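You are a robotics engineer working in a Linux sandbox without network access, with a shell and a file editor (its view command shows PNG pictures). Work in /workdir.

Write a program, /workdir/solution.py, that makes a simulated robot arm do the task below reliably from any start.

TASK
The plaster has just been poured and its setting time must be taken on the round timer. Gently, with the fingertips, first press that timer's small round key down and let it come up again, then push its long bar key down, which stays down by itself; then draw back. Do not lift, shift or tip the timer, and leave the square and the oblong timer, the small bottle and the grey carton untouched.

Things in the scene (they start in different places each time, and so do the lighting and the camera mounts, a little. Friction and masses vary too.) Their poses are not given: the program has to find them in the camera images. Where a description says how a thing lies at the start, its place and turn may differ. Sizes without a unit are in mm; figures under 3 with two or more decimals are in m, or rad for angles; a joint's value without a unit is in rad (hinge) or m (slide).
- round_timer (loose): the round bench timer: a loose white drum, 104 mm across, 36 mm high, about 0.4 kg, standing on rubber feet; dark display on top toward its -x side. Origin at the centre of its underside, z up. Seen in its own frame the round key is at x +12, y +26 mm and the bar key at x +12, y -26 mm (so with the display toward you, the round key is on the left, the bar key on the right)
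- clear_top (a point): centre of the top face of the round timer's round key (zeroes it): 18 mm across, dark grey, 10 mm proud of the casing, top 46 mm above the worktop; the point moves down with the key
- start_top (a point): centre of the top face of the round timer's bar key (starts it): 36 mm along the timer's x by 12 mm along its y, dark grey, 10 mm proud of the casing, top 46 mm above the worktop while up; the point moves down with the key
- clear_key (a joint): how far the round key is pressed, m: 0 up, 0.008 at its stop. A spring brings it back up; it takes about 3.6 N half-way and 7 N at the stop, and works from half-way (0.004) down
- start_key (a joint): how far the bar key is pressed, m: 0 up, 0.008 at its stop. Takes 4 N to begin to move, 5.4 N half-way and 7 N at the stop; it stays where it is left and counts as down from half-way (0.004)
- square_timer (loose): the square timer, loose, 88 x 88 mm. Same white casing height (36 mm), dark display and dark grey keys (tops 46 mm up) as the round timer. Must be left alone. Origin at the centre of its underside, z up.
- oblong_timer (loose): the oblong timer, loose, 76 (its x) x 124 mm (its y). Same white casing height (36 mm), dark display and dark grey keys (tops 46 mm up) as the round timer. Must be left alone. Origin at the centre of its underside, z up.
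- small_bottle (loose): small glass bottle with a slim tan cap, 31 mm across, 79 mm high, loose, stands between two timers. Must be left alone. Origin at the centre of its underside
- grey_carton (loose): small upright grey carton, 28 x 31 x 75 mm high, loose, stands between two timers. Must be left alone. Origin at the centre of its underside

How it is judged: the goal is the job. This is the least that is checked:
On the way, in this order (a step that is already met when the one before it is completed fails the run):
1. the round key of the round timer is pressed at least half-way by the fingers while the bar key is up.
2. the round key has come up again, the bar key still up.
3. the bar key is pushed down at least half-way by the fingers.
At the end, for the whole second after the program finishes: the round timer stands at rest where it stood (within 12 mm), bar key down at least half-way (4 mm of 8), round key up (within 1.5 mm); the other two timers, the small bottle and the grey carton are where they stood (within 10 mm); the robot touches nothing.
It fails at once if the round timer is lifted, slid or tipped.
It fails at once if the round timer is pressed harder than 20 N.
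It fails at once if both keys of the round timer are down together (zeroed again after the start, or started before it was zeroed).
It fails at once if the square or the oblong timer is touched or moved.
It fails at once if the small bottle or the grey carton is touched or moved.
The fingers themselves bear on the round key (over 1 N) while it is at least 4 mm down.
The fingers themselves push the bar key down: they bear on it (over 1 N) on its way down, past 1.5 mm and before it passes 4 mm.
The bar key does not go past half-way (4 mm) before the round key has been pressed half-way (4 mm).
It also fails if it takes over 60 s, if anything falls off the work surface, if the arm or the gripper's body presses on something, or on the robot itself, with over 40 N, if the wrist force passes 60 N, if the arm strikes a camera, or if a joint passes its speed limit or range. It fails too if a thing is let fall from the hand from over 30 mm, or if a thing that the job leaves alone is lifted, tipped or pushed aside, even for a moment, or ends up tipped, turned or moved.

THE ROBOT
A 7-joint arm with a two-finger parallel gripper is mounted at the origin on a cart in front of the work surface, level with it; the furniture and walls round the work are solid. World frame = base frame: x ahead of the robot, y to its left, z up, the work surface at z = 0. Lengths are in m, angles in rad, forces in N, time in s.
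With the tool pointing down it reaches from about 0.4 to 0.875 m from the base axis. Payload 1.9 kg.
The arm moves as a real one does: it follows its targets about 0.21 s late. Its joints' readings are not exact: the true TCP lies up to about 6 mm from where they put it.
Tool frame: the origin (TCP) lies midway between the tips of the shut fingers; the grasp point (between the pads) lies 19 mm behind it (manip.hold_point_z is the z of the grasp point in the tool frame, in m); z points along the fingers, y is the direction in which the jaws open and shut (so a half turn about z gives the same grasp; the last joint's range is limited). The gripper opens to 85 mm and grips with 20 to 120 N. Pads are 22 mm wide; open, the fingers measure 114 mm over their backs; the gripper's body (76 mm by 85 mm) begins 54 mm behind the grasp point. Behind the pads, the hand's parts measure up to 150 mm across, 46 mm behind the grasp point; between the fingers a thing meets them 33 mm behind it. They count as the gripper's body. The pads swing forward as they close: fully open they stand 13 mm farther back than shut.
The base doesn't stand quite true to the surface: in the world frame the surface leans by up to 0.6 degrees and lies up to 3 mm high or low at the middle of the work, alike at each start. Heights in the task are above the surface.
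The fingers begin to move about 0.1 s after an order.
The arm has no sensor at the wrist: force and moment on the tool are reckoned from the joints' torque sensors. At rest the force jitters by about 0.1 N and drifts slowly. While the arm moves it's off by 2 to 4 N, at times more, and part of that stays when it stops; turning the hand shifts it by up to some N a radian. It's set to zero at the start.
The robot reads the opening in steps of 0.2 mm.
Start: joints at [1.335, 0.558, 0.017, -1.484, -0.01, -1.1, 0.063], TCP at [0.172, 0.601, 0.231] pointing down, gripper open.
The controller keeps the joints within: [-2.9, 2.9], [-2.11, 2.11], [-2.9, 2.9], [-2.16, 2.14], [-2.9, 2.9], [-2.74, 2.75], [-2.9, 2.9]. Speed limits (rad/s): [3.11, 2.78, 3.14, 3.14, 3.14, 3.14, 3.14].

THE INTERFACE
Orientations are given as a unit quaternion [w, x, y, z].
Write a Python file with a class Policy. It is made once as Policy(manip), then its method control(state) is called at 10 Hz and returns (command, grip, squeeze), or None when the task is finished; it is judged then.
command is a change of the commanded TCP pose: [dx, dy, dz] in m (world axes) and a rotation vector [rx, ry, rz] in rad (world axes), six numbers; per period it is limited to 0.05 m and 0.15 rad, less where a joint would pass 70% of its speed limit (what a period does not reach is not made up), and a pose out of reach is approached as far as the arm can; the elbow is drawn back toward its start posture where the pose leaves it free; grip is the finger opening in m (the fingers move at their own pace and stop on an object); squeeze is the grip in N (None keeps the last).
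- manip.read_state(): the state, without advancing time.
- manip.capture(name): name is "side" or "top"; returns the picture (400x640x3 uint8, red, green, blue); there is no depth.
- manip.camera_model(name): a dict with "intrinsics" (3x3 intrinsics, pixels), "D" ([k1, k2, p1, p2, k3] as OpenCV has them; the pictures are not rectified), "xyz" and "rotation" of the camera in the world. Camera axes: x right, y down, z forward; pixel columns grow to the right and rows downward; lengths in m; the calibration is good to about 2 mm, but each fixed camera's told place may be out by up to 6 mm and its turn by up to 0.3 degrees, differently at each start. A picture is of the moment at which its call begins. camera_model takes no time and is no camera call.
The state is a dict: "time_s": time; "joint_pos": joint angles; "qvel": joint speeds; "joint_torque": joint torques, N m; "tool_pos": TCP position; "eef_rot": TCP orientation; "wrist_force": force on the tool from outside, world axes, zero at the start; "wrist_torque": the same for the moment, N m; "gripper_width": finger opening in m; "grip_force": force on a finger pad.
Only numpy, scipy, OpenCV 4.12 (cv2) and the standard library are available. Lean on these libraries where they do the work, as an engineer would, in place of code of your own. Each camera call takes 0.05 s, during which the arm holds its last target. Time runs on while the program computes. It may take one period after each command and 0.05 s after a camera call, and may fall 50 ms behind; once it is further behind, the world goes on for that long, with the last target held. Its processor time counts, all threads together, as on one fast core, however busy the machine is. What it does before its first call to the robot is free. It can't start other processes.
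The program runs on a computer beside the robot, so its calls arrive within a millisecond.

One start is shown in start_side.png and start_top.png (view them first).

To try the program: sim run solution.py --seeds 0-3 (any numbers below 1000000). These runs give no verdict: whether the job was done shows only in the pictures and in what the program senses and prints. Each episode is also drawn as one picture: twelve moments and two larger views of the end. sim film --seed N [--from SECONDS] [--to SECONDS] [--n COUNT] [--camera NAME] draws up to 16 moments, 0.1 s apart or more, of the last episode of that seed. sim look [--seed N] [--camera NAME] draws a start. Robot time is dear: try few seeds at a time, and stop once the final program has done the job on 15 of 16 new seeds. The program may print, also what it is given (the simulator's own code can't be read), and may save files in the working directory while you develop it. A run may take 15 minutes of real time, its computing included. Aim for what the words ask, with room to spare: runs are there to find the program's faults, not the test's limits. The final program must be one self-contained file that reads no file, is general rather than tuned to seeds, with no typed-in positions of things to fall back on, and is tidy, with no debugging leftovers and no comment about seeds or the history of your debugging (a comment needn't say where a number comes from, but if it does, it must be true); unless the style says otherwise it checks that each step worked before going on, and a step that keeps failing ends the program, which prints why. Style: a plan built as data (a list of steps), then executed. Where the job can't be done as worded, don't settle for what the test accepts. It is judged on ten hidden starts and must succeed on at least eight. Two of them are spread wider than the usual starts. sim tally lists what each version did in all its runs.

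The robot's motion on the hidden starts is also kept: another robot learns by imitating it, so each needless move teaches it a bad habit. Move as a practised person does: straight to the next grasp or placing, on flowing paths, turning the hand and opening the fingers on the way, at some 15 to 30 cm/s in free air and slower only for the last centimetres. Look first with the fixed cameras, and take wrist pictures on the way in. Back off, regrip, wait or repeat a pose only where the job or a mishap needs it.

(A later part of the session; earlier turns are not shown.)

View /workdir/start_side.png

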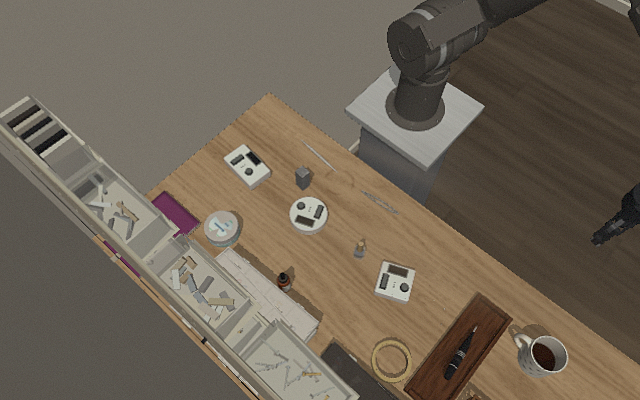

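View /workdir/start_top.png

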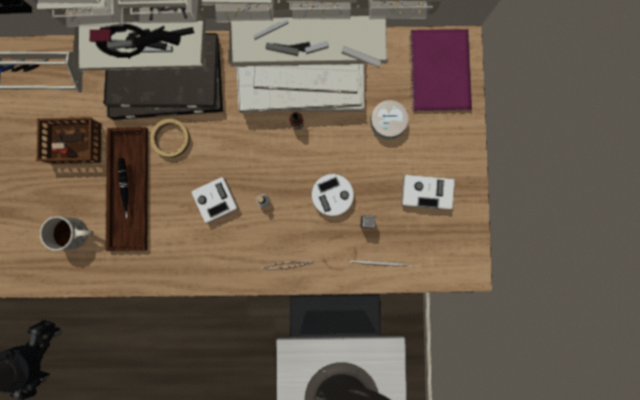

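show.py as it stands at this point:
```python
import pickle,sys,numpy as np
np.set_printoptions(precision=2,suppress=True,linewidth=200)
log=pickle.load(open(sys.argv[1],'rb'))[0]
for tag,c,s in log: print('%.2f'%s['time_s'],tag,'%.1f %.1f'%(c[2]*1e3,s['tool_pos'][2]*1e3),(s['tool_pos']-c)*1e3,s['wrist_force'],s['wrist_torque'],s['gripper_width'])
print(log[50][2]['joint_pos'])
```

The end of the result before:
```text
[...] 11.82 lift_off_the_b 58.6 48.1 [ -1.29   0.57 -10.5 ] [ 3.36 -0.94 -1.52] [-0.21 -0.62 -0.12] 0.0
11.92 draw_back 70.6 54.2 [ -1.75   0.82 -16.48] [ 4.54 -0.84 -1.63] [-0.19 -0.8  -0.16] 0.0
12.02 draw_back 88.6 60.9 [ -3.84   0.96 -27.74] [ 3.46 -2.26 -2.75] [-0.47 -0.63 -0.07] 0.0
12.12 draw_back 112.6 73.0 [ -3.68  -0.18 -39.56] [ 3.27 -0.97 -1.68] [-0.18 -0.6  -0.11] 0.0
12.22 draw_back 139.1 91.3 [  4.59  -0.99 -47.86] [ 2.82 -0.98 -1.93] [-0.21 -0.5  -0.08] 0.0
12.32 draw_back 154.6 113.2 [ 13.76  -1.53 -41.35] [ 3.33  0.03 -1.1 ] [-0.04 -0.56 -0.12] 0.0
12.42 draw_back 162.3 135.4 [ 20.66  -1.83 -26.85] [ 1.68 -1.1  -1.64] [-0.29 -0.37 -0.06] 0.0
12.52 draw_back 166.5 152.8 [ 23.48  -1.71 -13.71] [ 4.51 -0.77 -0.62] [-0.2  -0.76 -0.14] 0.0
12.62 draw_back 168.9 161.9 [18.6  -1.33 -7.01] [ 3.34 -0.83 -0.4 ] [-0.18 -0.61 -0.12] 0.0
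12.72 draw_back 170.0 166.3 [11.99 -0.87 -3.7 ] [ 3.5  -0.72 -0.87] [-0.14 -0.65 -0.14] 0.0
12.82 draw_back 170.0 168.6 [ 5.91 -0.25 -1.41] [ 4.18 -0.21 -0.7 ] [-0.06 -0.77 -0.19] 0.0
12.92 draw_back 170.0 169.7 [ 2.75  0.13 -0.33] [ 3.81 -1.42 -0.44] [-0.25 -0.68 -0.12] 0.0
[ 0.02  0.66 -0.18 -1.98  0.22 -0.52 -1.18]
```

```bash
cd /workdir; python3 show.py $(ls logs/*|sed -n 3p) | tail -n +20 | cut -c1-90;  python3 show.py $(ls logs/*|sed -n 2p) | tail -n +36 | cut -c1-90 | head -110
```

```text
2.23 reach_over_the 96.3 146.7 [-9.44 13.29 50.38] [-0.61  1.04  0.75] [-0.09 -0.12  0.11]
2.33 reach_over_the 82.8 125.1 [-2.71  6.46 42.29] [0.36 0.12 1.06] [-0.05 -0.12  0.03] 0.
2.43 reach_over_the 73.8 106.5 [ 0.69  2.58 32.78] [ 0.15 -0.19 -0.39] [-0.02 -0.   -0.  ]
2.53 reach_over_the 67.7 92.2 [ 1.83  1.13 24.41] [ 0.52  0.94 -1.2 ] [-0.06  0.1   0.1 ] 
2.63 reach_over_the 63.7 80.7 [ 1.11  1.09 16.92] [ 1.25 -0.81  0.26] [ 0.03  0.02 -0.06] 
2.73 reach_over_the 61.1 72.4 [ 0.67  0.82 11.39] [ 1.69 -0.26  1.3 ] [ 0.01 -0.05 -0.02] 
2.83 reach_over_the 59.3 67.1 [0.59 0.59 7.79] [0.37 0.3  0.8 ] [-0.01 -0.06  0.02] 0.0
2.93 reach_over_the 59.0 63.6 [0.54 0.55 4.58] [ 0.51  0.5  -0.23] [-0.02  0.03  0.04] 0.0
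3.03 press_the_roun 57.9 61.5 [0.54 0.55 3.63] [ 0.65 -0.18 -0.12] [ 0.02  0.04 -0.02] 0.0
3.13 press_the_roun 56.8 60.2 [0.64 0.63 3.38] [ 0.65 -0.19  0.21] [ 0.01  0.03 -0.01] 0.0
3.23 press_the_roun 55.7 58.9 [0.7  0.67 3.19] [ 0.78 -0.48  0.57] [ 0.02 -0.   -0.02] 0.0
3.33 press_the_roun 54.6 57.6 [0.84 0.5  3.  ] [ 0.97 -0.22  0.81] [ 0.03  0.01 -0.03] 0.0
3.43 press_the_roun 53.5 56.5 [ 1.51 -0.86  3.03] [ 1.56 -0.26  0.66] [ 0.    0.01 -0.01] 
3.53 press_the_roun 52.4 55.4 [ 1.11 -0.72  2.98] [ 1.55 -0.79  0.98] [ 0.02 -0.   -0.06] 
3.63 press_the_roun 51.3 54.2 [ 0.65 -0.17  2.95] [ 1.73 -0.64  1.45] [ 0.03 -0.02 -0.05] 
3.73 press_the_roun 50.2 53.1 [0.37 0.16 2.94] [ 1.37 -0.78  1.28] [ 0.04 -0.03 -0.06] 0.0
3.83 press_the_roun 49.1 52.0 [0.23 0.28 2.93] [ 0.86 -0.31  1.9 ] [ 0.01 -0.11 -0.02] 0.0
3.93 press_the_roun 48.0 50.9 [0.18 0.33 2.93] [ 1.02 -0.28  2.09] [ 0.01 -0.11 -0.02] 0.0
4.03 press_the_roun 46.9 49.8 [0.15 0.33 2.93] [ 1.31 -0.59  1.63] [ 0.02 -0.07 -0.05] 0.0
4.13 press_the_roun 45.8 48.7 [0.15 0.32 2.93] [ 1.33 -0.62  2.2 ] [ 0.02 -0.1  -0.05] 0.0
4.23 press_the_roun 44.7 47.6 [0.15 0.31 2.92] [ 0.87 -0.3   2.46] [ 0.01 -0.15 -0.02] 0.0
4.33 press_the_roun 43.6 46.5 [0.15 0.31 2.93] [ 1.81 -0.36  2.24] [ 0.01 -0.08 -0.03] 0.0
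4.43 press_the_roun 42.5 45.4 [0.15 0.3  2.93] [2.04 0.15 2.72] [-0.01 -0.12  0.02] 0.0
4.53 press_the_roun 41.4 44.3 [0.15 0.3  2.92] [1.75 0.45 2.98] [-0.02 -0.14  0.04] 0.0
4.63 press_the_roun 40.9 43.2 [0.14 0.29 2.36] [1.99 0.57 2.86] [-0.02 -0.13  0.05] 0.0
4.73 press_the_roun 40.0 42.4 [0.14 0.29 2.37] [2.11 0.38 3.6 ] [-0.02 -0.08  0.04] 0.0
4.83 press_the_roun 39.6 41.6 [0.16 0.29 2.03] [2.07 0.34 3.82] [-0.04 -0.04  0.04] 0.0
4.93 press_the_roun 39.2 41.0 [0.17 0.29 1.81] [1.9  0.16 4.25] [-0.04 -0.03  0.02] 0.0
5.03 press_the_roun 38.9 40.5 [0.16 0.28 1.59] [1.89 0.44 4.24] [-0.06  0.01  0.04] 0.0
5.13 press_the_roun 38.6 40.1 [0.16 0.27 1.49] [1.93 0.24 4.61] [-0.05 -0.    0.02] 0.0
5.23 press_the_roun 38.4 39.7 [0.14 0.26 1.33] [1.87 0.26 5.12] [-0.02 -0.04  0.02] 0.0
5.33 press_the_roun 38.3 39.4 [0.11 0.24 1.12] [1.95 0.41 5.28] [ 0.01 -0.08  0.02] -0.0
5.43 press_the_roun 38.2 39.2 [0.08 0.22 0.99] [1.94 0.79 5.68] [ 0.02 -0.15  0.04] -0.0
5.53 press_the_roun 38.2 39.1 [0.04 0.2  0.86] [2.1  0.96 5.72] [ 0.07 -0.2   0.04] -0.0
5.63 press_the_roun 38.2 38.9 [-0.    0.17  0.79] [2.41 1.16 5.81] [ 0.11 -0.27  0.04] -0.
5.73 press_the_roun 38.1 38.9 [-0.05  0.14  0.74] [2.89 1.36 6.02] [ 0.16 -0.34  0.04] -0.
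5.83 press_the_roun 38.1 38.8 [-0.1   0.11  0.67] [3.23 1.64 6.24] [ 0.22 -0.44  0.03] -0.
5.93 press_the_roun 38.1 38.7 [-0.15  0.08  0.61] [3.54 2.01 6.23] [ 0.27 -0.54  0.03] -0.
6.03 press_the_roun 38.1 38.7 [-0.2   0.04  0.57] [4.05 2.46 6.23] [ 0.33 -0.61  0.04] -0.
6.13 press_the_roun 38.1 38.6 [-0.25  0.01  0.53] [4.48 2.78 6.31] [ 0.38 -0.7   0.03] -0.
6.23 press_the_roun 38.1 38.6 [-0.29 -0.02  0.5 ] [5.05 3.04 6.31] [ 0.44 -0.77  0.05] -0.
6.33 let_the_round_ 44.1 38.6 [-0.35 -0.08 -5.5 ] [4.7  2.35 6.12] [ 0.39 -0.64  0.02] -0.
6.43 let_the_round_ 50.1 38.7 [ -0.54  -0.26 -11.45] [5.46 2.85 5.83] [ 0.43 -0.74  0.02] 
6.53 let_the_round_ 56.1 41.1 [ -2.65  -1.94 -15.01] [2.44 0.85 2.18] [ 0.2  -0.3  -0.02] 
6.63 let_the_round_ 58.2 47.0 [ -3.69  -2.75 -11.24] [-0.89 -0.15 -0.37] [-0.05  0.05  0.0
6.73 cross_to_the_b 60.8 53.7 [ -0.54 -12.27  -7.09] [ 1.09 -0.36 -1.23] [-0.03  0.14 -0. 
6.83 cross_to_the_b 61.3 58.3 [  1.58 -18.91  -3.09] [ 0.96 -1.11  0.16] [ 0.01  0.05 -0.0
6.93 cross_to_the_b 61.2 61.6 [  2.75 -21.64   0.45] [ 0.16 -0.28 -0.52] [-0.    0.04 -0.0
7.03 cross_to_the_b 60.1 64.7 [  3.51 -19.42   4.61] [-0.24 -0.74  0.96] [ 0.06 -0.05 -0.0
7.13 cross_to_the_b 57.6 64.1 [  2.96 -15.     6.5 ] [ 0.22 -0.09  0.66] [ 0.03 -0.01 -0.0
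7.23 cross_to_the_b 54.0 61.2 [ 1.89 -9.63  7.19] [-1.2  -0.32  0.61] [ 0.04 -0.08 -0.04] 
7.33 cross_to_the_b 51.3 57.9 [ 1.1  -5.63  6.54] [-0.6   0.06  0.11] [-0.01 -0.04  0.01] 
7.43 cross_to_the_b 49.5 54.7 [-0.48 -2.98  5.15] [0.31 0.6  0.65] [-0.   -0.03  0.04] 0.0
7.53 cross_to_the_b 49.2 52.3 [-1.27 -1.86  3.09] [-0.21 -0.01  0.24] [ 0.01 -0.02  0.01] 
7.63 push_the_bar_k 48.1 51.0 [-0.54 -1.01  2.87] [-0.7   0.06  0.34] [-0.   -0.06  0.  ] 
7.73 push_the_bar_k 47.0 50.1 [-0.11 -0.46  3.08] [-0.45 -0.12 -0.06] [-0.   -0.01 -0.01] 
7.83 push_the_bar_k 45.9 49.2 [ 0.2  -0.01  3.23] [-0.47 -0.    0.04] [-0.   -0.02  0.01] 
7.93 push_the_bar_k 44.8 48.1 [0.41 0.33 3.26] [-0.42 -0.34  0.12] [ 0.   -0.02 -0.01] 0.0
8.03 push_the_bar_k 43.7 47.0 [0.61 0.6  3.29] [-0.06 -0.26  0.29] [-0.   -0.01 -0.03] 0.0
8.13 push_the_bar_k 42.6 46.0 [0.8  0.85 3.34] [-0.26  0.05  0.9 ] [ 0.01 -0.07  0.01] 0.0
8.23 push_the_bar_k 41.5 45.0 [0.97 1.08 3.42] [-0.49  0.02  0.7 ] [-0.01 -0.07  0.01] 0.0
8.33 push_the_bar_k 40.4 43.9 [1.14 1.3  3.52] [-0.18 -0.06  0.41] [-0.   -0.03 -0.  ] 0.0
8.43 push_the_bar_k 39.3 42.9 [1.3  1.51 3.61] [ 0.3  -0.15  0.49] [ 0.   -0.01 -0.01] 0.0
8.53 push_the_bar_k 38.2 42.1 [1.38 1.57 3.83] [-1.14 -0.95  4.71] [-0.17  0.28 -0.02] 0.0
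8.63 push_the_bar_k 37.1 41.1 [1.42 1.61 3.99] [-2.11 -2.51  4.93] [-0.34  0.44 -0.06] 0.0
8.73 push_the_bar_k 36.1 40.0 [1.47 1.67 3.89] [-2.92 -3.43  4.93] [-0.57  0.63 -0.04] 0.0
8.83 push_the_bar_k 36.1 38.9 [1.42 1.64 2.75] [-1.39 -3.32  5.78] [-0.49  0.41 -0.05] 0.0
8.93 push_the_bar_k 36.1 38.1 [1.39 1.63 1.95] [-0.31 -2.87  5.76] [-0.48  0.32 -0.04] 0.0
9.03 push_the_bar_k 36.1 37.9 [1.39 1.64 1.72] [-0.63 -2.99  5.78] [-0.51  0.33 -0.04] 0.0
9.13 push_the_bar_k 36.1 37.8 [1.39 1.64 1.65] [-0.55 -3.11  5.93] [-0.54  0.31 -0.03] 0.0
9.23 push_the_bar_k 36.1 37.7 [1.39 1.65 1.62] [-0.49 -3.31  5.89] [-0.55  0.32 -0.03] 0.0
9.33 push_the_bar_k 36.1 37.7 [1.38 1.65 1.6 ] [-0.43 -3.4   5.87] [-0.56  0.3  -0.04] 0.0
9.43 push_the_bar_k 36.1 37.7 [1.38 1.65 1.6 ] [-0.36 -3.39  5.99] [-0.58  0.27 -0.04] 0.0
9.53 push_the_bar_k 36.1 37.7 [1.38 1.65 1.59] [-0.32 -3.61  6.02] [-0.59  0.26 -0.04] 0.0
9.63 push_the_bar_k 36.1 37.7 [1.37 1.66 1.59] [-0.26 -3.63  6.06] [-0.61  0.25 -0.04] 0.0
9.73 push_the_bar_k 36.1 37.7 [1.37 1.66 1.59] [-0.22 -3.73  6.02] [-0.62  0.24 -0.03] 0.0
9.83 push_the_bar_k 36.1 37.7 [1.37 1.67 1.58] [-0.13 -3.77  6.06] [-0.63  0.22 -0.03] 0.0
9.93 push_the_bar_k 36.1 37.7 [1.37 1.67 1.58] [-0.09 -3.86  5.96] [-0.65  0.21 -0.04] 0.0
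10.03 push_the_bar_k 36.1 37.7 [1.36 1.67 1.58] [-0.05 -3.9   6.08] [-0.66  0.19 -0.03] 0.
10.13 push_the_bar_k 36.1 37.7 [1.36 1.67 1.58] [ 0.06 -3.99  5.94] [-0.67  0.18 -0.04] 0.
10.23 push_the_bar_k 36.1 37.7 [1.36 1.67 1.58] [ 0.08 -4.05  5.95] [-0.67  0.18 -0.03] 0.
10.33 push_the_bar_k 36.1 37.7 [1.36 1.68 1.58] [ 0.16 -4.06  5.96] [-0.69  0.17 -0.04] 0.
10.43 push_the_bar_k 36.1 37.7 [1.36 1.68 1.58] [ 0.23 -4.13  6.03] [-0.69  0.16 -0.04] 0.
10.53 push_the_bar_k 36.1 37.7 [1.4  1.64 1.58] [-0.74 -3.59  5.87] [-0.52  0.34 -0.05] 0.
10.63 push_the_bar_k 36.1 37.7 [1.39 1.66 1.56] [-0.61 -3.83  5.76] [-0.59  0.32 -0.05] 0.
10.73 push_the_bar_k 36.1 37.7 [1.39 1.66 1.57] [-0.52 -3.71  5.84] [-0.6   0.32 -0.05] 0.
10.83 push_the_bar_k 36.1 37.7 [1.38 1.66 1.57] [-0.53 -3.77  5.89] [-0.6   0.33 -0.06] 0.
10.93 push_the_bar_k 36.1 37.7 [1.39 1.66 1.57] [-0.53 -3.78  5.86] [-0.59  0.32 -0.05] 0.
11.03 push_the_bar_k 36.1 37.7 [1.39 1.66 1.57] [-0.45 -3.86  5.84] [-0.59  0.32 -0.06] 0.
11.13 push_the_bar_k 36.1 37.7 [1.39 1.66 1.57] [-0.46 -3.82  5.87] [-0.59  0.31 -0.06] 0.
11.23 push_the_bar_k 36.1 37.7 [1.38 1.66 1.58] [-0.54 -3.78  5.85] [-0.59  0.33 -0.06] 0.
11.33 push_the_bar_k 36.1 37.7 [1.38 1.66 1.58] [-0.5  -3.76  5.89] [-0.6   0.31 -0.06] 0.
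11.43 push_the_bar_k 36.1 37.7 [1.39 1.66 1.58] [-0.52 -3.75  5.93] [-0.59  0.32 -0.07] 0.
11.53 push_the_bar_k 36.1 37.7 [1.39 1.66 1.58] [-0.51 -3.84  5.88] [-0.59  0.31 -0.06] 0.
11.63 push_the_bar_k 36.1 37.7 [1.38 1.66 1.58] [-0.54 -3.82  5.89] [-0.59  0.32 -0.05] 0.
11.73 push_the_bar_k 36.1 37.7 [1.39 1.66 1.59] [-0.5  -3.89  5.9 ] [-0.59  0.32 -0.06] 0.
11.83 push_the_bar_k 36.1 37.7 [1.39 1.65 1.58] [-0.46 -3.86  5.94] [-0.59  0.32 -0.07] 0.
11.93 push_the_bar_k 36.1 37.7 [1.38 1.66 1.59] [-0.45 -3.82  5.94] [-0.59  0.32 -0.06] 0.
12.03 push_the_bar_k 36.1 37.7 [1.39 1.65 1.59] [-0.41 -3.89  5.93] [-0.59  0.32 -0.07] 0.
12.13 push_the_bar_k 36.1 37.7 [1.38 1.66 1.59] [-0.46 -3.85  5.85] [-0.59  0.32 -0.07] 0.
12.23 push_the_bar_k 36.1 37.7 [1.39 1.66 1.59] [-0.43 -3.88  5.96] [-0.59  0.32 -0.06] 0.
12.33 push_the_bar_k 36.1 37.7 [1.39 1.66 1.59] [-0.42 -3.87  5.88] [-0.59  0.33 -0.06] 0.
12.43 push_the_bar_k 36.1 37.7 [1.39 1.66 1.59] [-0.49 -3.92  5.96] [-0.59  0.32 -0.07] 0.
12.53 push_the_bar_k 36.1 37.7 [1.39 1.66 1.59] [-0.46 -3.89  5.91] [-0.59  0.33 -0.06] 0.
12.63 push_the_bar_k 36.1 37.7 [1.39 1.65 1.59] [-0.43 -3.95  5.86] [-0.59  0.31 -0.06] 0.
12.73 push_the_bar_k 36.1 37.7 [1.38 1.66 1.59] [-0.47 -3.9   5.9 ] [-0.58  0.32 -0.06] 0.
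12.83 push_the_bar_k 36.1 37.7 [1.39 1.66 1.59] [-0.46 -3.88  5.91] [-0.58  0.33 -0.07] 0.
12.93 push_the_bar_k 36.1 37.7 [1.38 1.66 1.59] [-0.5  -3.96  5.88] [-0.59  0.32 -0.06] 0.
13.03 push_the_bar_k 36.1 37.7 [1.39 1.66 1.6 ] [-0.41 -3.91  5.94] [-0.59  0.32 -0.07] 0.
13.13 push_the_bar_k 36.1 37.7 [1.39 1.66 1.6 ] [-0.48 -3.9   5.96] [-0.59  0.32 -0.06] 0.
13.23 push_the_bar_k 36.1 37.7 [1.39 1.66 1.59] [-0.51 -3.89  5.92] [-0.59  0.32 -0.07] 0.
13.33 push_the_bar_k 36.1 37.7 [1.38 1.66 1.6 ] [-0.5  -3.95  5.94] [-0.59  0.32 -0.07] 0.
13.43 push_the_bar_k 36.1 37.7 [1.39 1.66 1.6 ] [-0.49 -3.97  5.9 ] [-0.58  0.31 -0.06] 0.
13.53 push_the_bar_k 36.1 37.7 [1.39 1.66 1.6 ] [-0.51 -3.9   5.89] [-0.58  0.32 -0.07] 0.
13.63 push_the_bar_k 42.1 37.7 [ 1.39  1.66 -4.4 ] [-0.41 -3.95  5.97] [-0.58  0.32 -0.06]
13.73 push_the_bar_k 48.1 37.7 [  1.39   1.65 -10.4 ] [-0.34 -3.91  5.87] [-0.59  0.32 -0.
13.83 push_the_bar_k 54.1 39.4 [  0.27   0.8  -14.72] [ 1.83 -1.02 -1.08] [ 0.01  0.13 -0.
13.93 push_the_bar_k 60.1 45.3 [ -0.9   -0.04 -14.81] [ 1.47 -0.18 -1.55] [ 0.01  0.19 -0.
14.03 push_the_bar_k 64.7 52.6 [ -1.52  -0.48 -12.13] [ 0.28  0.08 -1.52] [0.   0.14 0.01]
14.13 push_the_bar_k 61.1 58.5 [-2.13 -0.89 -2.6 ] [ 0.77  0.75 -0.59] [-0.03  0.12  0.06]
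14.23 push_the_bar_k 58.7 60.8 [-1.98 -1.22  2.06] [ 1.36  0.59 -0.76] [-0.02  0.15  0.05]
14.33 push_the_bar_k 57.2 61.1 [-1.45 -0.75  3.83] [ 1.33  0.91 -0.89] [-0.02  0.12  0.05]
14.43 push_the_bar_k 56.1 61.5 [-0.64 -0.04  5.39] [ 0.98  0.42 -0.59] [-0.01  0.08  0.03]
14.53 push_the_bar_k 55.0 60.7 [-1.05  0.49  5.65] [ 0.71  0.13 -0.18] [-0.02  0.09  0.02]
14.63 push_the_bar_k 53.9 58.6 [-0.73  0.88  4.63] [1.41 0.83 0.6 ] [-0.04  0.02  0.06] 0.
14.73 push_the_bar_k 52.8 56.5 [-0.6   0.96  3.67] [1.38 0.53 0.05] [-0.03  0.06  0.04] 0.
14.83 push_the_bar_k 51.7 55.0 [-0.39  1.12  3.28] [0.45 0.28 0.05] [-0.02  0.01  0.02] 0.
14.93 push_the_bar_k 50.6 53.9 [-0.12  1.33  3.26] [0.66 0.49 0.01] [-0.02  0.03  0.04] 0.
15.03 push_the_bar_k 49.5 52.9 [0.13 1.53 3.34] [0.2  0.71 0.4 ] [-0.03 -0.02  0.06] 0.0
15.13 push_the_bar_k 48.4 51.9 [0.36 1.71 3.42] [-0.3   0.93  0.46] [-0.04 -0.04  0.08] 0.
15.23 push_the_bar_k 47.3 50.8 [0.57 1.87 3.49] [-0.07  0.64  0.79] [-0.02 -0.06  0.05] 0.
15.33 push_the_bar_k 46.2 49.8 [0.78 2.03 3.58] [-0.05  1.05  0.5 ] [-0.05 -0.02  0.08] 0.
15.43 push_the_bar_k 45.1 48.8 [0.98 2.19 3.67] [0.43 0.95 1.04] [-0.04 -0.04  0.07] 0.0
15.53 push_the_bar_k 44.0 47.8 [1.53 1.88 3.77] [-0.1   1.25  1.52] [-0.06 -0.12  0.11] 0.
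15.63 push_the_bar_k 42.9 46.8 [1.96 1.73 3.87] [-0.25  1.31  1.38] [-0.06 -0.11  0.1 ] 0.
15.73 push_the_bar_k 41.8 45.8 [2.21 1.77 3.97] [-0.19  0.79  1.33] [-0.04 -0.09  0.06] 0.
15.83 push_the_bar_k 40.7 44.5 [1.78 1.36 3.72] [-0.24  1.64  0.79] [-0.08 -0.06  0.13] 0.
15.93 push_the_bar_k 39.6 42.9 [0.91 0.58 3.26] [-0.24  1.89  1.37] [-0.08 -0.1   0.15] 0.
16.03 push_the_bar_k 38.5 41.7 [0.71 0.38 3.14] [-0.37  1.59  2.19] [-0.07 -0.18  0.13] 0.
16.13 push_the_bar_k 37.4 40.5 [0.59 0.26 3.08] [-0.34  1.47  1.78] [-0.07 -0.14  0.11] 0.
16.23 push_the_bar_k 36.3 39.4 [0.51 0.16 3.04] [0.56 0.8  1.8 ] [-0.04 -0.12  0.07] 0.0
16.33 push_the_bar_k 35.2 38.3 [0.47 0.11 3.02] [0.41 1.11 1.4 ] [-0.04 -0.07  0.09] 0.0
16.43 push_the_bar_k 34.1 37.3 [0.48 0.1  3.17] [-0.48  1.17  6.64] [-0.07  0.14  0.08] 0.
16.53 push_the_bar_k 33.0 36.5 [0.52 0.12 3.45] [-1.37 -0.06  7.13] [-0.22  0.39  0.05] 0.
16.63 push_the_bar_k 31.9 35.5 [0.54 0.13 3.54] [-2.63 -0.26  7.61] [-0.31  0.51  0.07] 0.
16.73 push_the_bar_k 31.5 34.5 [0.58 0.15 2.97] [-3.81 -0.91 14.25] [-0.35  0.83  0.02] 0.
16.83 push_the_bar_k 37.5 34.3 [ 0.6   0.16 -3.2 ] [-4.96 -0.94 22.15] [-0.33  1.01  0.  ]
16.93 push_the_bar_k 49.5 34.4 [  0.6    0.16 -15.18] [-4.93 -1.05 20.71] [-0.35  0.98  0.
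17.03 push_the_bar_k 61.5 37.0 [ -0.5   -0.71 -24.53] [ 0.82  0.51 -2.2 ] [0.   0.14 0.02]
17.13 push_the_bar_k 73.5 45.8 [ -2.69  -2.45 -27.73] [ 0.1   0.2  -2.05] [-0.01  0.14  0.
17.23 push_the_bar_k 85.5 58.4 [ -4.    -3.36 -27.16] [-0.2   0.44 -1.88] [-0.03  0.15  0.
17.33 push_the_bar_k 97.3 72.6 [ -2.38  -1.71 -24.75] [-0.41  0.81 -0.16] [-0.01  0.01  0.
17.43 push_the_bar_k 105.1 85.6 [ -1.06  -0.34 -19.59] [ 0.24 -0.05 -2.17] [0.01 0.19 0.  
17.53 push_the_bar_k 110.4 96.1 [ -0.54   0.31 -14.24] [ 0.82  0.47 -1.11] [-0.01  0.14  0
17.63 push_the_bar_k 113.9 104.0 [-0.37  0.59 -9.91] [ 0.65 -0.32 -0.79] [ 0.01  0.12 -0.0
17.73 push_the_bar_k 116.2 109.3 [-0.39  0.68 -6.84] [ 0.33  0.14 -0.93] [-0.01  0.1   0.0
17.83 push_the_bar_k 117.5 113.0 [-0.45  0.7  -4.49] [ 0.02  0.13 -0.6 ] [-0.    0.06  0.0
[ 0.66  0.74 -0.02 -1.76  0.02 -0.64 -1.05]
3.83 reach_over_the 59.0 66.3 [0.9  1.52 7.25] [-6.66  1.82 -1.35] [0.06 0.26 0.01] 0.0
3.93 reach_over_the 59.0 63.0 [0.62 1.51 4.04] [-6.17  1.53  0.42] [0.03 0.11 0.01] 0.0
4.03 press_the_roun 57.9 61.3 [0.46 1.05 3.38] [-7.    1.64  0.25] [0.04 0.16 0.  ] 0.0
4.13 press_the_roun 56.8 60.1 [0.45 0.77 3.34] [-6.58  1.5  -0.06] [0.04 0.17 0.  ] 0.0
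4.23 press_the_roun 55.7 59.0 [0.39 0.6  3.28] [-6.62  1.29 -0.23] [ 0.04  0.19 -0.02] 0.0
4.33 press_the_roun 54.6 57.7 [0.29 0.49 3.14] [-7.14  1.57  0.09] [ 0.04  0.18 -0.02] 0.0
4.43 press_the_roun 53.5 56.5 [0.22 0.41 3.02] [-7.41  1.25 -0.51] [ 0.05  0.23 -0.04] 0.0
4.53 press_the_roun 52.4 55.4 [0.18 0.36 2.96] [-7.29  0.86 -0.59] [ 0.03  0.23 -0.07] 0.0
4.63 press_the_roun 51.3 54.2 [0.16 0.33 2.94] [-7.28  0.75 -0.12] [ 0.02  0.2  -0.09] 0.0
4.73 press_the_roun 50.2 53.1 [0.16 0.31 2.93] [-7.29  1.   -0.15] [ 0.03  0.2  -0.05] 0.0
4.83 press_the_roun 49.1 52.0 [0.15 0.3  2.93] [-6.98  1.11  0.55] [ 0.03  0.13 -0.04] 0.0
4.93 press_the_roun 48.0 50.9 [0.15 0.3  2.92] [-7.1   0.64  0.65] [ 0.    0.12 -0.09] 0.0
5.03 press_the_roun 46.9 49.8 [0.14 0.3  2.92] [-6.75  0.4   0.96] [-0.01  0.11 -0.09] 0.0
5.13 press_the_roun 45.8 48.7 [0.15 0.29 2.92] [-6.51  0.77  1.26] [-0.    0.07 -0.07] 0.0
5.23 press_the_roun 44.7 47.6 [0.15 0.29 2.92] [-6.5   1.44  1.56] [ 0.02  0.04 -0.02] 0.0
5.33 press_the_roun 43.6 46.5 [0.15 0.29 2.92] [-6.64  1.45  1.54] [ 0.01  0.05 -0.02] 0.0
5.43 press_the_roun 42.5 45.4 [0.14 0.29 2.92] [-6.7   0.72  1.7 ] [-0.01  0.04 -0.07] 0.0
5.53 press_the_roun 41.4 44.3 [0.15 0.29 2.92] [-6.47  0.99  1.82] [-0.01  0.03 -0.06] 0.0
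5.63 press_the_roun 40.3 43.3 [0.15 0.28 2.95] [-7.27  0.81  2.85] [-0.01  0.09 -0.09] 0.0
5.73 press_the_roun 40.3 42.2 [0.15 0.28 1.93] [-7.41  0.98  3.81] [ 0.    0.09 -0.08] 0.0
5.83 press_the_roun 40.2 41.6 [0.15 0.28 1.33] [-7.27  0.61  4.18] [ 0.01  0.09 -0.11] 0.0
5.93 press_the_roun 40.1 41.2 [0.15 0.27 1.08] [-7.46  0.86  4.53] [ 0.03  0.09 -0.08] 0.0
6.03 press_the_roun 40.0 40.8 [0.14 0.27 0.8 ] [-7.44  0.68  4.93] [ 0.02  0.06 -0.11] 0.0
6.13 press_the_roun 40.0 40.5 [0.13 0.27 0.51] [-6.99  0.91  4.9 ] [ 0.04  0.   -0.09] 0.0
6.23 press_the_roun 39.9 40.2 [0.12 0.27 0.29] [-6.77  1.04  5.11] [ 0.06 -0.09 -0.11] 0.0
6.33 let_the_round_ 45.9 40.0 [ 0.1   0.26 -5.94] [-6.4   1.52  5.21] [ 0.12 -0.21 -0.08] 
6.43 let_the_round_ 51.9 40.6 [  0.13   0.23 -11.31] [-7.37  2.56  3.62] [ 0.28  0.04 -0.0
6.53 let_the_round_ 57.9 45.0 [ -0.77   0.12 -12.95] [-6.22  0.61 -0.48] [ 0.01  0.18 -0.0
6.63 let_the_round_ 60.0 51.2 [-1.47  0.11 -8.73] [-5.3   0.98 -0.22] [ 0.04  0.18 -0.02] 
6.73 cross_to_the_b 62.5 56.6 [10.11  0.69 -5.92] [-6.44  0.71 -0.55] [ 0.03  0.22 -0.06] 
6.83 cross_to_the_b 63.1 60.4 [19.43  1.24 -2.69] [-4.95  1.66 -0.18] [0.06 0.11 0.02] 0.0
6.93 cross_to_the_b 62.9 62.0 [20.89  1.3  -0.87] [-4.33  1.08 -0.09] [0.03 0.12 0.  ] 0.0
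7.03 cross_to_the_b 61.8 63.0 [19.93  0.82  1.19] [-4.59  0.2  -0.26] [ 0.01  0.15 -0.07] 
7.13 cross_to_the_b 59.3 63.0 [15.82  0.33  3.7 ] [-6.29 -0.02  0.75] [-0.    0.13 -0.14] 
7.23 cross_to_the_b 55.8 61.8 [9.8  0.36 6.08] [-5.99 -0.    0.27] [-0.    0.14 -0.1 ] 0.0
7.33 cross_to_the_b 53.1 59.6 [4.88 0.08 6.5 ] [-6.72  0.24  0.59] [-0.01  0.12 -0.1 ] 0.0
7.43 cross_to_the_b 51.3 58.0 [2.85 0.24 6.7 ] [-6.68 -0.02  0.67] [-0.    0.13 -0.13] 0.0
7.53 cross_to_the_b 51.0 56.7 [2.25 0.22 5.78] [-7.05  0.27  0.98] [-0.01  0.1  -0.1 ] 0.0
7.63 push_the_bar_k 49.9 54.7 [1.4 0.1 4.8] [-6.14  0.25  0.79] [-0.01  0.09 -0.1 ] 0.0
7.73 push_the_bar_k 48.8 52.6 [ 0.7  -0.02  3.89] [-5.83  0.4   1.32] [-0.01  0.05 -0.08] 
7.83 push_the_bar_k 47.7 51.1 [ 0.33 -0.13  3.44] [-5.94  0.35  1.53] [-0.02  0.03 -0.09] 
7.93 push_the_bar_k 46.6 49.9 [ 0.17 -0.23  3.31] [-5.83 -0.08  1.43] [-0.02  0.04 -0.12] 
8.03 push_the_bar_k 45.5 48.8 [ 0.09 -0.32  3.3 ] [-5.47 -0.18  1.8 ] [-0.03 -0.01 -0.12] 
8.13 push_the_bar_k 44.4 47.7 [ 0.03 -0.42  3.32] [-5.5   0.17  2.07] [-0.03 -0.03 -0.09] 
8.23 push_the_bar_k 43.3 46.6 [-0.02 -0.53  3.35] [-5.6   0.56  1.9 ] [-0.03 -0.   -0.05] 
8.33 push_the_bar_k 42.2 45.3 [0.05 0.49 3.18] [-5.6  -0.22  1.84] [-0.04 -0.01 -0.14] 0.0
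8.43 push_the_bar_k 41.1 44.2 [0.12 1.28 3.1 ] [-6.85 -2.46  5.39] [-0.52  0.18 -0.13] 0.0
8.53 push_the_bar_k 40.0 43.1 [0.14 1.12 3.15] [-7.59  1.9   6.08] [ 0.32  0.25 -0.12] 0.0
8.63 push_the_bar_k 38.9 41.9 [0.13 1.13 3.07] [-7.76  1.83  6.63] [ 0.24  0.22 -0.1 ] 0.0
8.73 push_the_bar_k 38.4 40.8 [0.13 1.03 2.41] [-7.59  4.09  6.6 ] [ 0.71  0.26 -0.11] -0.
8.83 push_the_bar_k 38.3 39.9 [0.12 1.02 1.52] [-7.85  4.43  7.2 ] [ 0.75  0.24 -0.11] -0.
8.93 push_the_bar_k 38.3 39.4 [0.12 1.02 1.04] [-7.94  4.51  7.34] [ 0.76  0.24 -0.1 ] -0.
9.03 push_the_bar_k 38.3 39.2 [0.12 1.01 0.86] [-7.94  4.53  7.3 ] [ 0.76  0.27 -0.09] -0.
9.13 push_the_bar_k 38.3 39.1 [0.12 1.02 0.8 ] [-7.98  4.44  7.41] [ 0.77  0.26 -0.12] -0.
9.23 push_the_bar_k 38.3 39.1 [0.12 1.02 0.78] [-7.95  4.46  7.48] [ 0.76  0.26 -0.12] -0.
9.33 push_the_bar_k 38.3 39.1 [0.12 1.02 0.76] [-7.98  4.49  7.46] [ 0.76  0.27 -0.1 ] -0.
9.43 push_the_bar_k 38.3 39.1 [0.12 1.02 0.75] [-7.96  4.47  7.48] [ 0.76  0.27 -0.11] -0.
9.53 push_the_bar_k 38.3 39.1 [0.12 1.02 0.75] [-7.99  4.41  7.46] [ 0.75  0.27 -0.1 ] -0.
9.63 push_the_bar_k 38.3 39.1 [0.12 1.02 0.75] [-7.91  4.45  7.47] [ 0.75  0.27 -0.11] -0.
9.73 push_the_bar_k 38.3 39.1 [0.12 1.02 0.75] [-7.96  4.41  7.56] [ 0.75  0.25 -0.09] -0.
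9.83 push_the_bar_k 38.3 39.1 [0.12 1.02 0.74] [-7.98  4.39  7.55] [ 0.73  0.27 -0.1 ] -0.
9.93 push_the_bar_k 38.3 39.1 [0.12 1.02 0.74] [-7.98  4.4   7.46] [ 0.73  0.26 -0.11] -0.
10.03 push_the_bar_k 38.3 39.0 [0.12 1.02 0.74] [-8.01  4.34  7.52] [ 0.73  0.26 -0.1 ] -0
10.13 push_the_bar_k 38.3 39.0 [0.12 1.02 0.74] [-8.03  4.3   7.54] [ 0.73  0.25 -0.11] -0
10.23 push_the_bar_k 38.3 39.0 [0.12 1.02 0.73] [-7.97  4.25  7.54] [ 0.72  0.26 -0.1 ] -0
10.33 push_the_bar_k 38.3 39.0 [0.12 1.03 0.73] [-7.96  4.26  7.47] [ 0.72  0.25 -0.1 ] -0
10.43 push_the_bar_k 38.3 39.0 [0.12 1.02 0.73] [-7.91  4.24  7.6 ] [ 0.72  0.26 -0.1 ] -0
10.53 push_the_bar_k 38.3 39.0 [0.12 1.03 0.72] [-7.87  4.23  7.52] [ 0.71  0.25 -0.1 ] -0
10.63 push_the_bar_k 38.3 39.0 [0.12 1.03 0.72] [-7.88  4.24  7.53] [ 0.7   0.25 -0.1 ] -0
10.73 push_the_bar_k 38.3 39.0 [0.12 1.03 0.71] [-7.85  4.17  7.55] [ 0.69  0.24 -0.09] -0
10.83 push_the_bar_k 38.3 39.0 [0.12 1.03 0.71] [-7.81  4.11  7.5 ] [ 0.7   0.25 -0.09] -0
10.93 push_the_bar_k 38.3 39.0 [0.12 1.03 0.71] [-7.84  4.1   7.54] [ 0.7   0.24 -0.1 ] -0
11.03 push_the_bar_k 38.3 39.0 [0.12 1.03 0.71] [-7.75  4.18  7.56] [ 0.69  0.24 -0.1 ] -0
11.13 push_the_bar_k 38.3 39.0 [0.12 1.03 0.7 ] [-7.76  4.13  7.59] [ 0.7   0.24 -0.1 ] -0
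11.23 push_the_bar_k 38.3 39.0 [0.12 1.03 0.7 ] [-7.77  4.03  7.56] [ 0.68  0.25 -0.09] -0
11.33 push_the_bar_k 38.3 39.0 [0.12 1.03 0.7 ] [-7.76  4.03  7.53] [ 0.69  0.24 -0.11] -0
11.43 push_the_bar_k 38.3 39.0 [0.12 1.03 0.69] [-7.79  4.03  7.53] [ 0.68  0.24 -0.1 ] -0
11.53 push_the_bar_k 38.3 39.0 [0.12 1.03 0.69] [-7.69  3.94  7.54] [ 0.67  0.24 -0.1 ] -0
11.63 push_the_bar_k 38.3 39.0 [0.12 1.03 0.69] [-7.7   3.97  7.53] [ 0.68  0.24 -0.1 ] -0
11.73 push_the_bar_k 38.3 39.0 [0.12 1.04 0.69] [-7.7   3.93  7.44] [ 0.66  0.24 -0.11] -0
11.83 push_the_bar_k 38.3 39.0 [0.12 1.04 0.68] [-7.72  3.88  7.48] [ 0.67  0.23 -0.11] -0
11.93 push_the_bar_k 38.3 39.0 [0.12 1.04 0.68] [-7.69  3.84  7.49] [ 0.67  0.23 -0.11] -0
12.03 push_the_bar_k 38.3 39.0 [0.12 1.04 0.68] [-7.63  3.79  7.53] [ 0.66  0.23 -0.11] -0
12.13 push_the_bar_k 38.3 39.0 [0.12 1.04 0.67] [-7.71  3.76  7.51] [ 0.65  0.24 -0.11] -0
12.23 push_the_bar_k 38.3 39.0 [0.12 1.04 0.67] [-7.71  3.78  7.48] [ 0.65  0.23 -0.11] -0
12.33 push_the_bar_k 38.3 39.0 [0.12 1.04 0.67] [-7.66  3.71  7.56] [ 0.64  0.22 -0.1 ] -0
12.43 push_the_bar_k 38.3 39.0 [0.12 1.04 0.67] [-7.69  3.67  7.59] [ 0.63  0.22 -0.11] -0
12.53 push_the_bar_k 38.3 39.0 [0.12 1.04 0.66] [-7.68  3.71  7.56] [ 0.64  0.23 -0.1 ] -0
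12.63 push_the_bar_k 38.3 39.0 [0.12 1.04 0.66] [-7.7   3.73  7.7 ] [ 0.63  0.22 -0.1 ] -0
12.73 push_the_bar_k 38.3 39.0 [0.12 1.04 0.66] [-7.71  3.71  7.71] [ 0.63  0.22 -0.11] -0
12.83 push_the_bar_k 38.3 39.0 [0.12 1.04 0.65] [-7.69  3.68  7.65] [ 0.62  0.21 -0.1 ] -0
12.93 push_the_bar_k 38.3 39.0 [0.12 1.04 0.65] [-7.69  3.71  7.62] [ 0.63  0.21 -0.11] -0
13.03 push_the_bar_k 38.3 39.0 [0.12 1.05 0.65] [-7.63  3.66  7.67] [ 0.62  0.21 -0.12] -0
13.13 push_the_bar_k 38.3 39.0 [0.12 1.04 0.65] [-7.66  3.57  7.74] [ 0.62  0.21 -0.11] -0
13.23 push_the_bar_k 38.3 39.0 [0.12 1.04 0.64] [-7.69  3.59  7.69] [ 0.62  0.21 -0.11] -0
13.33 push_the_bar_k 38.3 38.9 [0.12 1.04 0.64] [-7.63  3.62  7.68] [ 0.6   0.2  -0.11] -0
13.43 push_the_bar_k 38.3 38.9 [0.12 1.04 0.64] [-7.6   3.61  7.71] [ 0.61  0.21 -0.11] -0
13.53 push_the_bar_k 38.3 38.9 [0.12 1.05 0.63] [-7.6   3.59  7.75] [ 0.6  0.2 -0.1] -0.0
13.63 lift_off_the_b 44.3 38.9 [ 0.12  1.05 -5.37] [-7.61  3.51  7.65] [ 0.6   0.21 -0.11]
13.73 lift_off_the_b 50.3 39.0 [  0.08   1.05 -11.32] [-6.01  2.56  3.77] [ 0.37 -0.08 -0.
13.83 lift_off_the_b 56.3 41.5 [ -2.23   1.53 -14.85] [-5.83  0.59 -0.52] [ 0.02  0.17 -0.
13.93 lift_off_the_b 58.8 47.2 [ -3.33   2.33 -11.58] [-6.62  1.11 -1.82] [ 0.08  0.31 -0.
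14.03 draw_back 70.8 53.4 [ -4.24   0.83 -17.39] [-6.3   0.8  -0.83] [ 0.03  0.22 -0.05] 0
14.13 draw_back 88.8 61.4 [ -4.12  -0.29 -27.4 ] [-6.39  0.65 -1.29] [ 0.04  0.23 -0.07] 0
14.23 draw_back 112.8 74.4 [ -1.37  -0.08 -38.35] [-5.7   1.17 -0.98] [ 0.05  0.2  -0.02] 
14.33 draw_back 137.6 92.4 [  3.02   0.27 -45.19] [-6.62  0.1  -0.62] [ 0.01  0.18 -0.12] 
14.43 draw_back 152.9 113.9 [  8.37   0.31 -38.97] [-6.3   0.89 -1.81] [ 0.05  0.3  -0.06]
14.53 draw_back 161.6 134.1 [ 11.68   0.3  -27.48] [-5.61  1.12 -0.58] [ 0.05  0.24 -0.02]
14.63 draw_back 166.5 149.8 [ 12.93   0.37 -16.74] [-6.18  1.53 -0.27] [0.06 0.23 0.  ] 0.
14.73 draw_back 169.5 161.0 [14.32  0.43 -8.41] [-5.78  0.21  0.31] [-0.    0.16 -0.09] 0.
```

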